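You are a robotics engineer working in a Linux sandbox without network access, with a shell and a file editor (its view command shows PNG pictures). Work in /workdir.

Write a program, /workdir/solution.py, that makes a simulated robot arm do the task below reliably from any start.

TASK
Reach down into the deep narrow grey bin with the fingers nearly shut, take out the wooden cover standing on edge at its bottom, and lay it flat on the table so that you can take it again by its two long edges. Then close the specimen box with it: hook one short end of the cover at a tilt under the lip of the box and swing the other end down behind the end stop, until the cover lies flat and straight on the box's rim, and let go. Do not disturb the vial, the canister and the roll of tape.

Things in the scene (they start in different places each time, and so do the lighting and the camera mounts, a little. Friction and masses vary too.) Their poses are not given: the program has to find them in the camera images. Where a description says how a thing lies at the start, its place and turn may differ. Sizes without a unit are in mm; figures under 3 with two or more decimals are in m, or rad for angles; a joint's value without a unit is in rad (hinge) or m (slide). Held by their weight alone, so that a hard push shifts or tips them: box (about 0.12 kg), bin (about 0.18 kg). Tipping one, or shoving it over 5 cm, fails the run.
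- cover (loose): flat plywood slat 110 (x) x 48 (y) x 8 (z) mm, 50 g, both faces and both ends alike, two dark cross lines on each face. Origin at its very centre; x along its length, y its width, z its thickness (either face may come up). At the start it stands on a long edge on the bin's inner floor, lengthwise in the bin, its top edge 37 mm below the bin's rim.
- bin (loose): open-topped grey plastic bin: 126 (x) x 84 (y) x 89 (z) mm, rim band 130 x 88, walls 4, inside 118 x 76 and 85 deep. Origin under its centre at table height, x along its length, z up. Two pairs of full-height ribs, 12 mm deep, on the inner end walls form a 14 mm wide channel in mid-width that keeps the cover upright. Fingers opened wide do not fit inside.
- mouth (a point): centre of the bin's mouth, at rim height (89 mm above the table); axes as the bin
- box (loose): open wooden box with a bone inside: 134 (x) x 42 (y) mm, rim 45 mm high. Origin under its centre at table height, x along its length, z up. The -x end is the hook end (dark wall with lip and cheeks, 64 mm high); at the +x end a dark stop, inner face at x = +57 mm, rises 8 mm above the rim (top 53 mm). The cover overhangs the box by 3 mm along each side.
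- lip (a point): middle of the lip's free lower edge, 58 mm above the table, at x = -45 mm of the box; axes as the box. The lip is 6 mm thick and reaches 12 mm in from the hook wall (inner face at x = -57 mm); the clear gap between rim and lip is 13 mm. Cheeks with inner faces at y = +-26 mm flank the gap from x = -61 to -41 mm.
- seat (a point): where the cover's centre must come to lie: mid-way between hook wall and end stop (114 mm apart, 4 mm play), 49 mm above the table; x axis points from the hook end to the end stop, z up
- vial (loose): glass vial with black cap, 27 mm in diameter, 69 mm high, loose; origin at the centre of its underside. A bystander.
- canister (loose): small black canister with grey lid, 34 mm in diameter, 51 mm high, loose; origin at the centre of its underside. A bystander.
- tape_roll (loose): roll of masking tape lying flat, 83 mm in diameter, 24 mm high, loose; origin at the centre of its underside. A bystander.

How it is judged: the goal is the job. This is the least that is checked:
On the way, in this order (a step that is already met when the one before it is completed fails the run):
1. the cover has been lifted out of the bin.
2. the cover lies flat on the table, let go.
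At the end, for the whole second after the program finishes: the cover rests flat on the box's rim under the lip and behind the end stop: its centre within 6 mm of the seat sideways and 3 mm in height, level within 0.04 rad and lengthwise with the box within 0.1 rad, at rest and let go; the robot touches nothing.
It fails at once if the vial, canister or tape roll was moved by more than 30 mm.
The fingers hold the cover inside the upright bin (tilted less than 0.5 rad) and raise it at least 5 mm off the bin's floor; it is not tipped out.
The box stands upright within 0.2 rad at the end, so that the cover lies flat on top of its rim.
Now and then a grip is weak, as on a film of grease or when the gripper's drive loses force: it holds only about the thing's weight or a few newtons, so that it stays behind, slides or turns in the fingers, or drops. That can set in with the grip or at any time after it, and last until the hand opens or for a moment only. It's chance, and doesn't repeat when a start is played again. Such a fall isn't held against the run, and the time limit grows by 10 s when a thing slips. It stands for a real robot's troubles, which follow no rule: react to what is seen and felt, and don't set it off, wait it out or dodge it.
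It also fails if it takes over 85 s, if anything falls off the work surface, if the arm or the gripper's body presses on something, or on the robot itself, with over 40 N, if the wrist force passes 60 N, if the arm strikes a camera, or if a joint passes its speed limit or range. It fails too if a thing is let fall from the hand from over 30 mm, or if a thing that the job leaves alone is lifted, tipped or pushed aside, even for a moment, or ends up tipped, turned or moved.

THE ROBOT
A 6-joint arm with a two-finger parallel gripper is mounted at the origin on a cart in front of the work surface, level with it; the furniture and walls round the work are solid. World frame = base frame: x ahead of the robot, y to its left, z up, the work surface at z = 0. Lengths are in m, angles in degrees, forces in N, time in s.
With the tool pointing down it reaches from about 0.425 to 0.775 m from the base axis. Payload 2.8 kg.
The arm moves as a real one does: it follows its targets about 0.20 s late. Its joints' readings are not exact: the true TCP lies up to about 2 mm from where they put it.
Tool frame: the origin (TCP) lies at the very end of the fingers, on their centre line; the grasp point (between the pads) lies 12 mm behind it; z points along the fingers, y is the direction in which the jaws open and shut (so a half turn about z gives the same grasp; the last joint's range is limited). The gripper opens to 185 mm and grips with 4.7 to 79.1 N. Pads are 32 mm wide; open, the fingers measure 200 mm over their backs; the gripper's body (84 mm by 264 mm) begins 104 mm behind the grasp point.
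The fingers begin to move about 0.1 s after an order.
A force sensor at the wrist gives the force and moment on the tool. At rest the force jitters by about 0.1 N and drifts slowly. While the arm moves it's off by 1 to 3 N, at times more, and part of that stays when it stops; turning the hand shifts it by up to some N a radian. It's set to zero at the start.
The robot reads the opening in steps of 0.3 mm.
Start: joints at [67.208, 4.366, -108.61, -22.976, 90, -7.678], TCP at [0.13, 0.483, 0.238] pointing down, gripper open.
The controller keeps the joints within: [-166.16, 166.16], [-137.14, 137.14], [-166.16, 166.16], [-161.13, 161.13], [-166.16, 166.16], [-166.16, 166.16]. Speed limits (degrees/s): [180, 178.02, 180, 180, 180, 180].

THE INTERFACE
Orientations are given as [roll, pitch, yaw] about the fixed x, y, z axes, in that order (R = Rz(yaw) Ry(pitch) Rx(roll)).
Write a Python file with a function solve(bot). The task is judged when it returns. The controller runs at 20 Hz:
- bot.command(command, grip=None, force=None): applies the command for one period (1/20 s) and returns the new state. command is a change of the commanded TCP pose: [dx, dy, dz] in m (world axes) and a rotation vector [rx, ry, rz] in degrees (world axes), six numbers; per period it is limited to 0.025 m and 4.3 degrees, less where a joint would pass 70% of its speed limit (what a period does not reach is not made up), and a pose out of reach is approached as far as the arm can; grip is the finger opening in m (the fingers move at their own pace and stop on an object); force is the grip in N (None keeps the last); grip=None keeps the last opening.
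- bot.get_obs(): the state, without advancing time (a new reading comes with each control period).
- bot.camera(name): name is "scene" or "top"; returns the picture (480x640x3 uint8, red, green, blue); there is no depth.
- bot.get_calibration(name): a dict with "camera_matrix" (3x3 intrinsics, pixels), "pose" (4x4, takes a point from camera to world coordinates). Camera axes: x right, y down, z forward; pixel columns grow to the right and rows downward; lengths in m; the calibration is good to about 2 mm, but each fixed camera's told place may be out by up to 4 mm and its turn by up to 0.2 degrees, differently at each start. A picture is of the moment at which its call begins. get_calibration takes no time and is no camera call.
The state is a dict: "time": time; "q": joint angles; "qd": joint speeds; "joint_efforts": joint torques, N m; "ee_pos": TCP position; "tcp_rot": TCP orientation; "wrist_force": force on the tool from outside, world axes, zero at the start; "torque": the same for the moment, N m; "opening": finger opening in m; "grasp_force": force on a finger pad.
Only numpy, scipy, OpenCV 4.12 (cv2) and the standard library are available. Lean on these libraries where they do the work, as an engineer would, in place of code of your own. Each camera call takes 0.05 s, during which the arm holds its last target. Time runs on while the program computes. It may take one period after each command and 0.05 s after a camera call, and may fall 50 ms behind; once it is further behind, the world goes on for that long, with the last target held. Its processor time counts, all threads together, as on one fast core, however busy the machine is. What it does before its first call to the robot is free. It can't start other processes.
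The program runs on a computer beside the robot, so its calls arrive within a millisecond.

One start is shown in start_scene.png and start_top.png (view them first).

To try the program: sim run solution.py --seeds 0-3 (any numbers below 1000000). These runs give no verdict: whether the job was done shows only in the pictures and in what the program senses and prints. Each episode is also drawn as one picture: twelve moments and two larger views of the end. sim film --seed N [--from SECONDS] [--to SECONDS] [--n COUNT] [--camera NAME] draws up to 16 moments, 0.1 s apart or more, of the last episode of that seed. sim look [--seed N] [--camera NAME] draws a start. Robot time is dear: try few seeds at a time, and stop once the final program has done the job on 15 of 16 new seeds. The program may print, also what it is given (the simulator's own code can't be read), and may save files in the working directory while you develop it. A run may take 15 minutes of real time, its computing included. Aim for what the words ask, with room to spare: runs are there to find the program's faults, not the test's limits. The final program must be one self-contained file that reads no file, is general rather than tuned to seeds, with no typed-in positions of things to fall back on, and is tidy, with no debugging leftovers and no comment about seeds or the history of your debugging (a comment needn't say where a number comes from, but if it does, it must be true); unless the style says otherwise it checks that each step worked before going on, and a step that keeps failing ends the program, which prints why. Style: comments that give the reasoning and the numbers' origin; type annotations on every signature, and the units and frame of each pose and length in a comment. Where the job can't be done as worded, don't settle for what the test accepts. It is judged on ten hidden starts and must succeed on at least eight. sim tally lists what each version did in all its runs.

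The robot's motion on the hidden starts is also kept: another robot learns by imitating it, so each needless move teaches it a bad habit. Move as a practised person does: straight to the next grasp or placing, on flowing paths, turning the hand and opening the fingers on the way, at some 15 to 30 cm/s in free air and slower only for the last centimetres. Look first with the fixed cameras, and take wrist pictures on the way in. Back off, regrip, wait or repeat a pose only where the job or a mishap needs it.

View /workdir/start_scene.png

View /workdir/start_top.png

```bash
cd /workdir; ls -la; sim --help; sim run --help; sim look --help; sim film --help; nproc; python3 -c "import scipy,cv2,numpy;print(scipy.__version__,cv2.__version__,numpy.__version__)"
```

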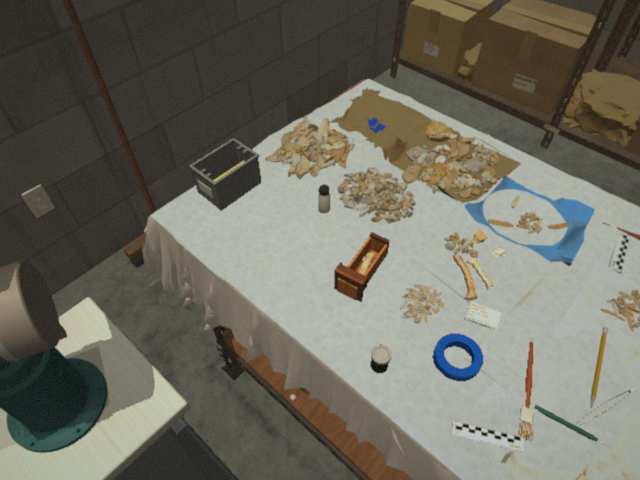

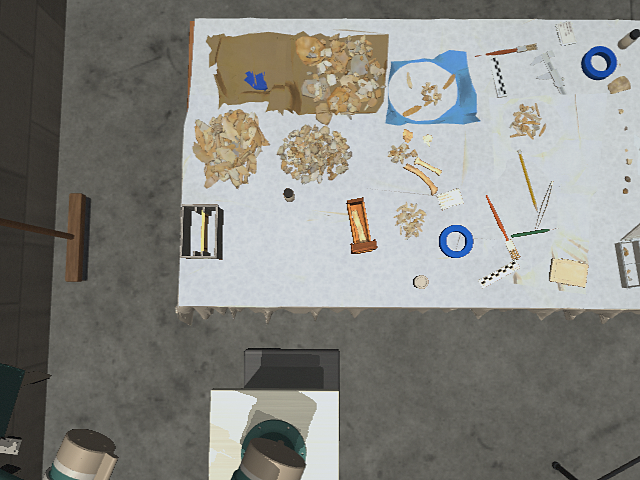

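```text
total 964
drwxr-xr-x  3 agent agent   4096 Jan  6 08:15 .
drwxr-xr-x 23 root  root    4096 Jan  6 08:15 ..
drwxr-xr-x  2 agent agent   4096 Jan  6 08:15 pics
-rw-r--r--  1 agent agent 511464 Jan  1  1970 start_scene.png
-rw-r--r--  1 agent agent 459124 Jan  1  1970 start_top.png
usage: sim [-h] {run,look,film,tally} ...

positional arguments:
  {run,look,film,tally}

options:
  -h, --help            show this help message and exit
usage: sim run [-h] [--seeds SEEDS] [--film] program

positional arguments:
  program

options:
  -h, --help     show this help message and exit
  --seeds SEEDS
  --film
usage: sim look [-h] [--seed SEED] [--camera CAMERA]

options:
  -h, --help       show this help message and exit
  --seed SEED
  --camera CAMERA
usage: sim film [-h] [--seed SEED] [--from START] [--to STOP] [--n N]
                [--camera CAMERA]

options:
  -h, --help       show this help message and exit
  --seed SEED
  --from START
  --to STOP
  --n N
  --camera CAMERA
4
1.16.1 4.12.0 2.3.5
```

```bash
cd /workdir; for s in 0 1 2 3 4 5; do sim look --seed $s; done; ls -la pics; python3 -c "import matplotlib; print(matplotlib.__version__)"
```

```text
picture: /workdir/pics/look_1.png
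picture: /workdir/pics/look_2.png
picture: /workdir/pics/look_3.png
picture: /workdir/pics/look_4.png
picture: /workdir/pics/look_5.png
picture: /workdir/pics/look_6.png
total 3000
drwxr-xr-x 2 agent agent   4096 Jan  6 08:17 .
drwxr-xr-x 3 agent agent   4096 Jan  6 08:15 ..
-rw-r--r-- 1 agent agent 499334 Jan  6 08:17 look_1.png
-rw-r--r-- 1 agent agent 504373 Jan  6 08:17 look_2.png
-rw-r--r-- 1 agent agent 512875 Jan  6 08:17 look_3.png
-rw-r--r-- 1 agent agent 510997 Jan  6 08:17 look_4.png
-rw-r--r-- 1 agent agent 507915 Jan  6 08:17 look_5.png
-rw-r--r-- 1 agent agent 514402 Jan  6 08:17 look_6.png
Traceback (most recent call last):
  File "<string>", line 1, in <module>
    import matplotlib; print(matplotlib.__version__)
    ^^^^^^^^^^^^^^^^^
ModuleNotFoundError: No module named 'matplotlib'
```

```bash
cd /workdir; mkdir -p data; cat > cap.py <<'E'
import numpy as np, time, os, glob
def solve(bot):
    o=bot.get_obs(); print(o)
    d={}
    for n in ("scene","top"):
        c=bot.get_calibration(n); d[n+"_K"]=np.array(c["camera_matrix"]); d[n+"_T"]=np.array(c["pose"])
        d[n]=np.array([bot.camera(n) for _ in range(2)])
        print(n,c)
    k=len(glob.glob("/workdir/data/*.npz"))
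    np.savez_compressed("/workdir/data/s%03d.npz"%k,**d)
E
sim run cap.py --seeds 0-1; ls data pics
```

```text
seed 0: ran (1.62 s, 0.12 s of it while the program computed)
  peaks (forces smoothed over 0.04 s; joint_speed as a share of its limit): {'wrist_N': 0.04, 'joint_speed': 0.0}
  printed:
    {'time': 0.0, 'q': array([  67.20683625,    4.39676119, -108.65699382,  -22.94524374,
             90.00023039,   -7.68053642]), 'qd': array([ 0.07466876, -0.05242263, -0.19284688, -0.06258219, -0.13847256,
           -0.01061546]), 'joint_efforts': array([ 2.85501898e-02, -2.76285423e+01,  1.80875016e+01, -5.43234933e+00,
           -8.66647716e-03,  1.40688285e-02]), 'ee_pos': array([0.1301778 , 0.48226785, 0.23772984]), 'tcp_rot': array([-1.79985269e+02,  1.07506986e-01,  7.48873863e+01]), 'wrist_force': array([0., 0., 0.]), 'torque': array([-5.37591137e-05, -7.56407904e-04,  4.57559008e-04]), 'grasp_force': 0.0, 'opening': 0.184704}
    scene {'camera_matrix': array([[482.67380186,   0.        , 314.83589964],
           [  0.        , 482.67380186, 244.91411632],
           [  0.        ,   0.        ,   1.        ]]), 'pose': array([[ 0.65622007, -0.59274844,  0.46693094,  0.07986232],
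           [-0.75427307, -0.49794272,  0.42793128, -0.53355854],
           [-0.02115073, -0.63301053, -0.7738542 ,  0.78578068],
           [ 0.        ,  0.        ,  0.        ,  1.        ]])}
    top {'camera_matrix': array([[552.78087741,   0.        , 323.28534767],
           [  0.        , 552.78087741, 234.50884687],
           [  0.        ,   0.        ,   1.        ]]), 'pose': array([[ 0.00409519, -0.99599818,  0.08927959,  0.41598806],
           [-0.99998989, -0.00424478, -0.00148578, -0.11079159],
           [ 0.00185881, -0.0892726 , -0.9960055 ,  1.38990882],
           [ 0.        ,  0.        ,  0.        ,  1.        ]])}
seed 1: ran (1.61 s, 0.11 s of it while the program computed)
  peaks (forces smoothed over 0.04 s; joint_speed as a share of its limit): {'wrist_N': 0.04, 'joint_speed': 0.0}
  printed:
    {'time': 0.0, 'q': array([  67.20818611,    4.39799827, -108.65887633,  -22.94658738,
             90.00061171,   -7.67696597]), 'qd': array([-0.04219772,  0.02996009, -0.16792128,  0.00071993,  0.18673037,
            0.13684319]), 'joint_efforts': array([  0.0361673 , -27.67460291,  18.10488645,  -5.42713292,
             0.0301486 ,   0.03272865]), 'ee_pos': array([0.1301621 , 0.4822654 , 0.23770877]), 'tcp_rot': array([-1.79984661e+02,  1.09216991e-01,  7.48851661e+01]), 'wrist_force': array([0., 0., 0.]), 'torque': array([0.0087672 , 0.00584446, 0.00330358]), 'grasp_force': 0.0, 'opening': 0.184704}
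    scene {'camera_matrix': array([[482.67380186,   0.        , 314.83589964],
           [  0.        , 482.67380186, 244.91411632],
           [  0.        ,   0.        ,   1.        ]]), 'pose': array([[ 0.66193692, -0.57483039,  0.48105044,  0.0951682 ],
           [-0.74955494, -0.50538022,  0.42750232, -0.5157579 ],
           [-0.00262795, -0.6435533 , -0.76539679,  0.79036525],
           [ 0.        ,  0.        ,  0.        ,  1.        ]])}
    top {'camera_matrix': array([[552.78087741,   0.        , 323.28534767],
           [  0.        , 552.78087741, 234.50884687],
           [  0.        ,   0.        ,   1.        ]]), 'pose': array([[-0.01935606, -0.99772665,  0.06455129,  0.41823784],
           [-0.99979067,  0.01888711, -0.00786705, -0.12223715],
           [ 0.00662998, -0.06469005, -0.99788338,  1.38701305],
           [ 0.        ,  0.        ,  0.        ,  1.        ]])}
2 run
data:
s000.npz
s001.npz

pics:
look_1.png
look_2.png
look_3.png
look_4.png
look_5.png
look_6.png
```

```bash
cd /workdir; sed -i 's/; print(o)//; /print(n,c)/d' cap.py; sim run cap.py --seeds 2-13 | grep -c ran; cat > mont.py <<'E'
import numpy as np, cv2, glob
fs=sorted(glob.glob('data/s*.npz'))
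ims=[]
for f in fs[:12]:
    d=np.load(f); im=d['top'][0][130:330,150:550,::-1]
    im=cv2.resize(im,None,fx=1.5,fy=1.5,interpolation=cv2.INTER_CUBIC); cv2.putText(im,f[-7:-4],(5,20),0,0.6,(0,0,255),2); ims.append(im)
cv2.imwrite('m.png',np.vstack([np.hstack(ims[i:i+3]) for i in range(0,12,3)]))
ims=[]
for f in fs[:12]:
    d=np.load(f); im=d['scene'][0][90:420,110:560,::-1]
    im=cv2.resize(im,None,fx=1.3,fy=1.3,interpolation=cv2.INTER_CUBIC); cv2.putText(im,f[-7:-4],(5,20),0,0.6,(0,0,255),2); ims.append(im)
cv2.imwrite('m2.png',np.vstack([np.hstack(ims[i:i+3]) for i in range(0,12,3)]))
E
python3 mont.py
```

View /workdir/m.png

View /workdir/m2.png

```text
12
```

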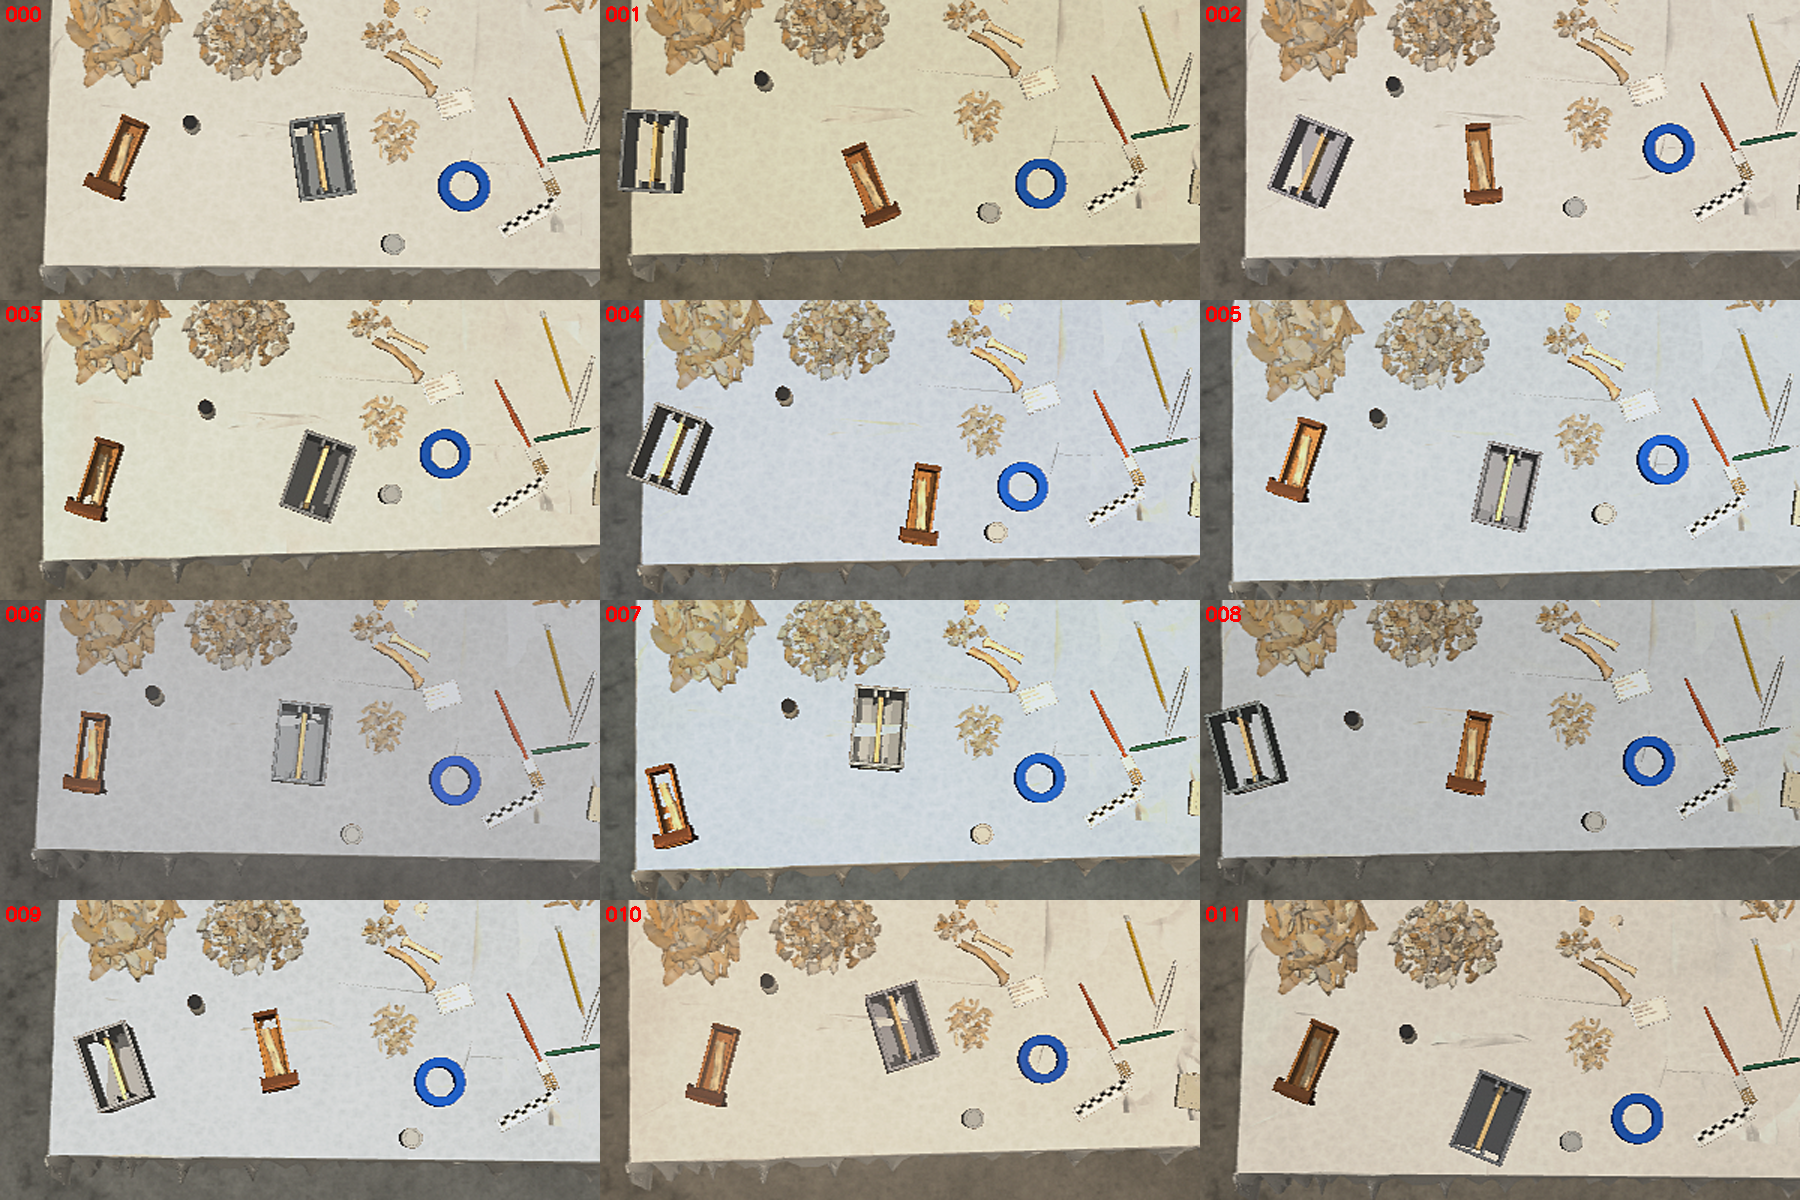

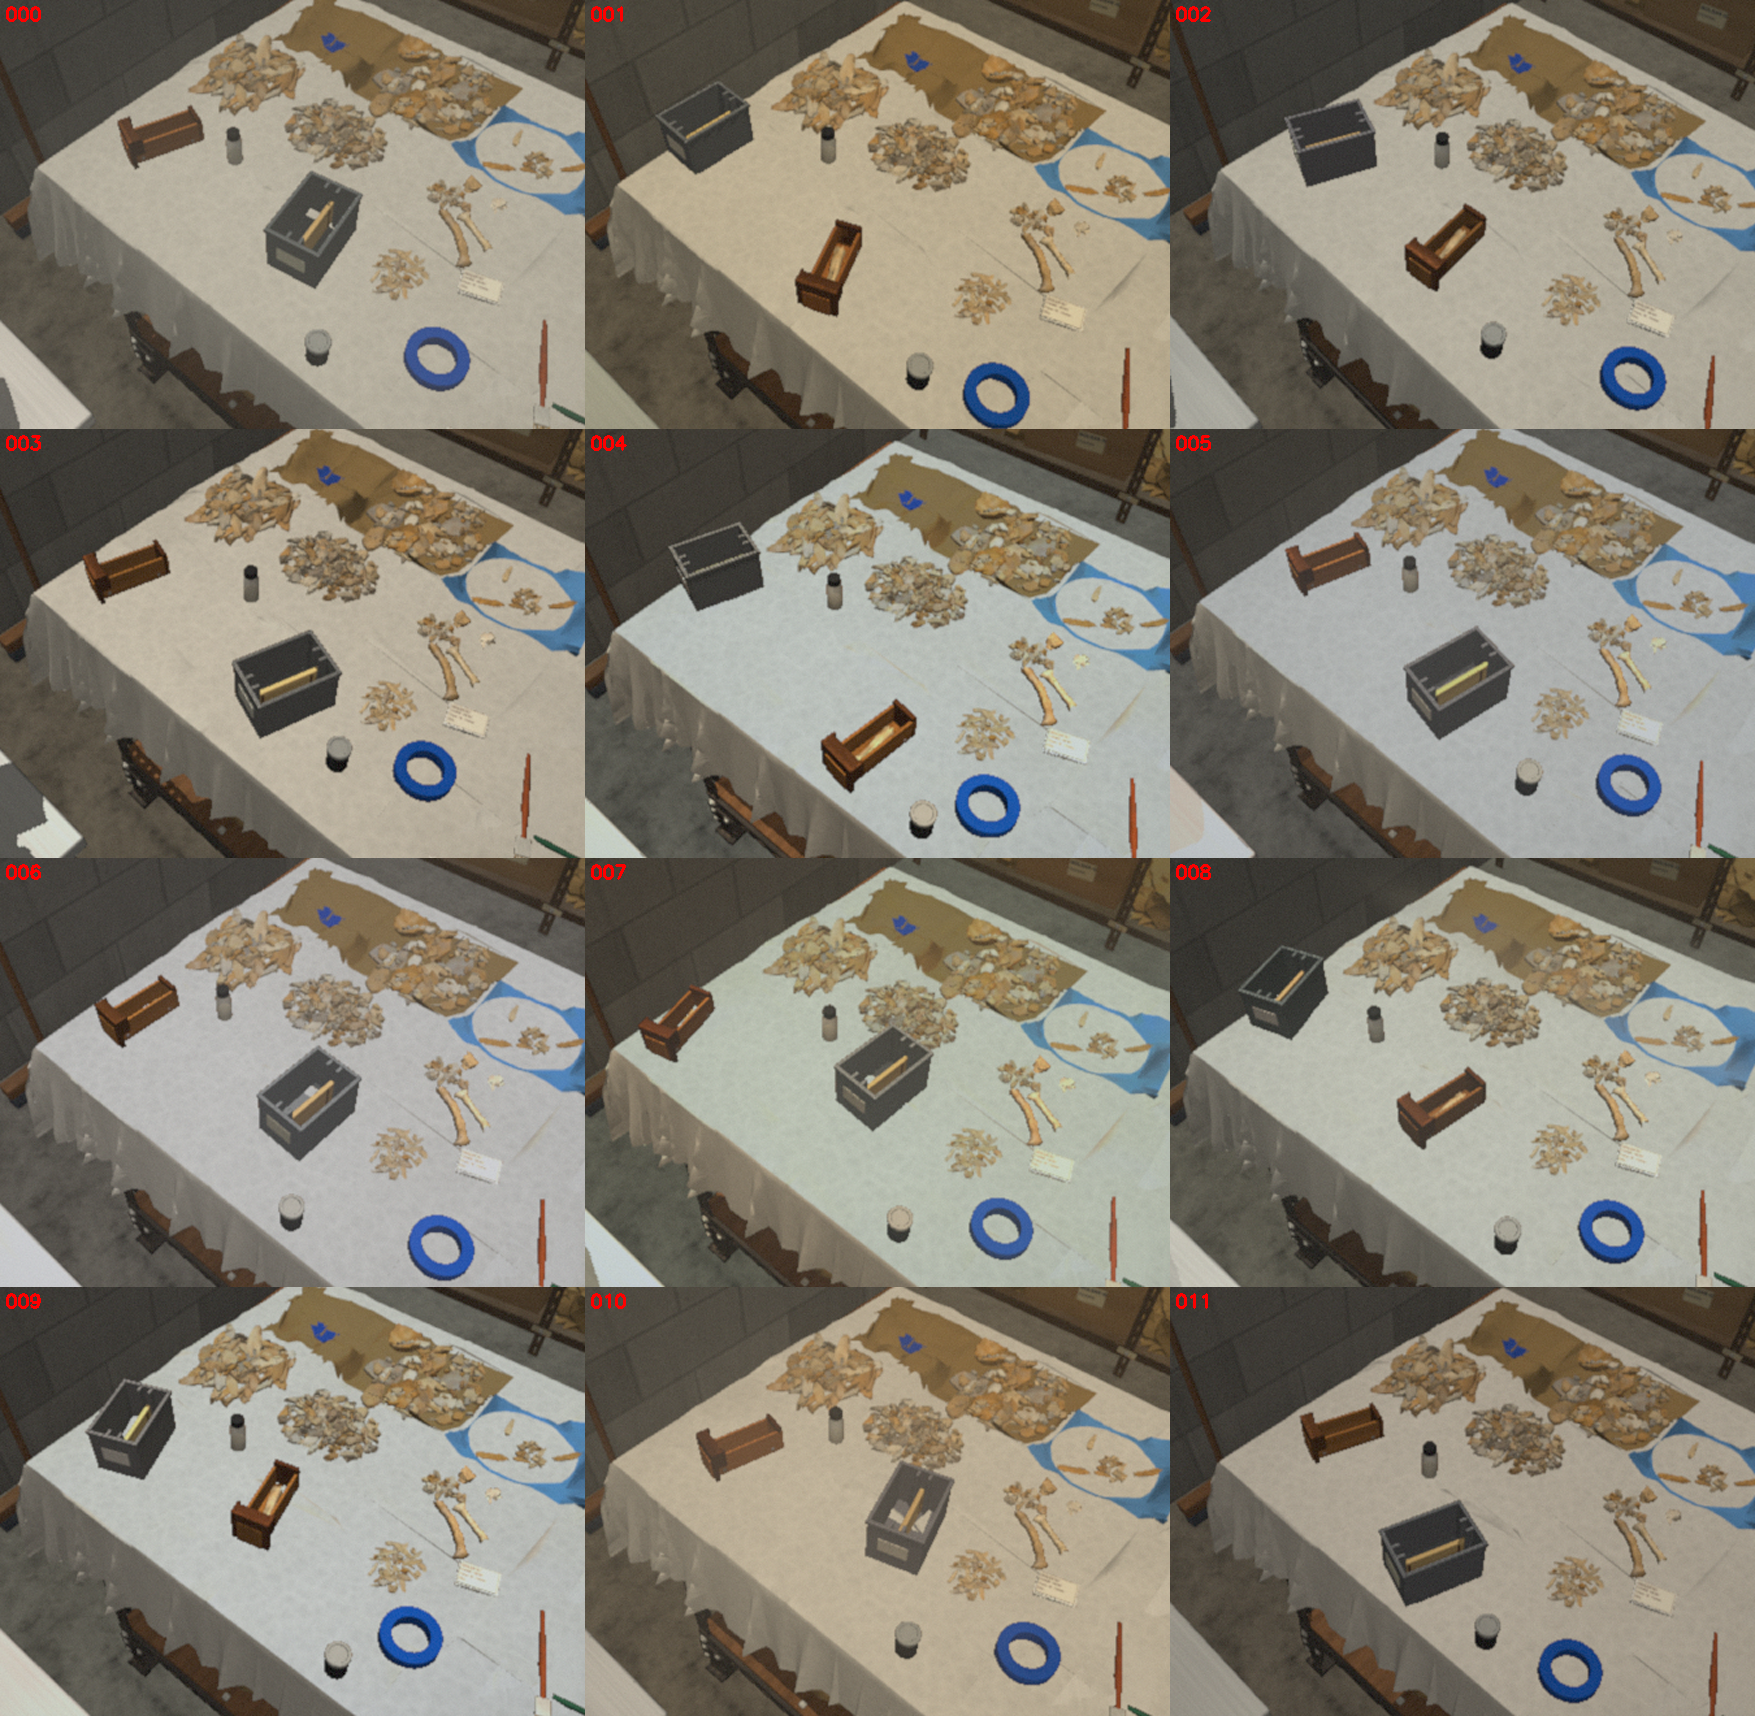

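```bash
cd /workdir; cat > z.py <<'E'
import numpy as np, cv2
def crop(s,cam,cx,cy,r=45,k=5):
    d=np.load('data/s%03d.npz'%s); im=d[cam][0][cy-r:cy+r,cx-r:cx+r,::-1]
    return cv2.resize(im,None,fx=k,fy=k,interpolation=cv2.INTER_NEAREST)
a=[crop(0,'top',230,235),crop(0,'top',365,235),crop(1,'top',330,252),crop(1,'top',187,230)]
b=[crop(0,'scene',233,195),crop(0,'scene',350,265),crop(1,'scene',298,295),crop(1,'scene',203,187)]
c=[crop(7,'top',197,267),crop(7,'scene',180,217),crop(10,'top',227,240),crop(10,'scene',230,213)]
cv2.imwrite('m.png',np.vstack([np.hstack(a),np.hstack(b),np.hstack(c)]))
d=np.load('data/s000.npz')
for c in('top','scene'): print((d[c][0].astype(float)-d[c][1]).std())
E
python3 z.py
```

View /workdir/m.png

```text
1.3704142225347729
3.2464508691201646
```

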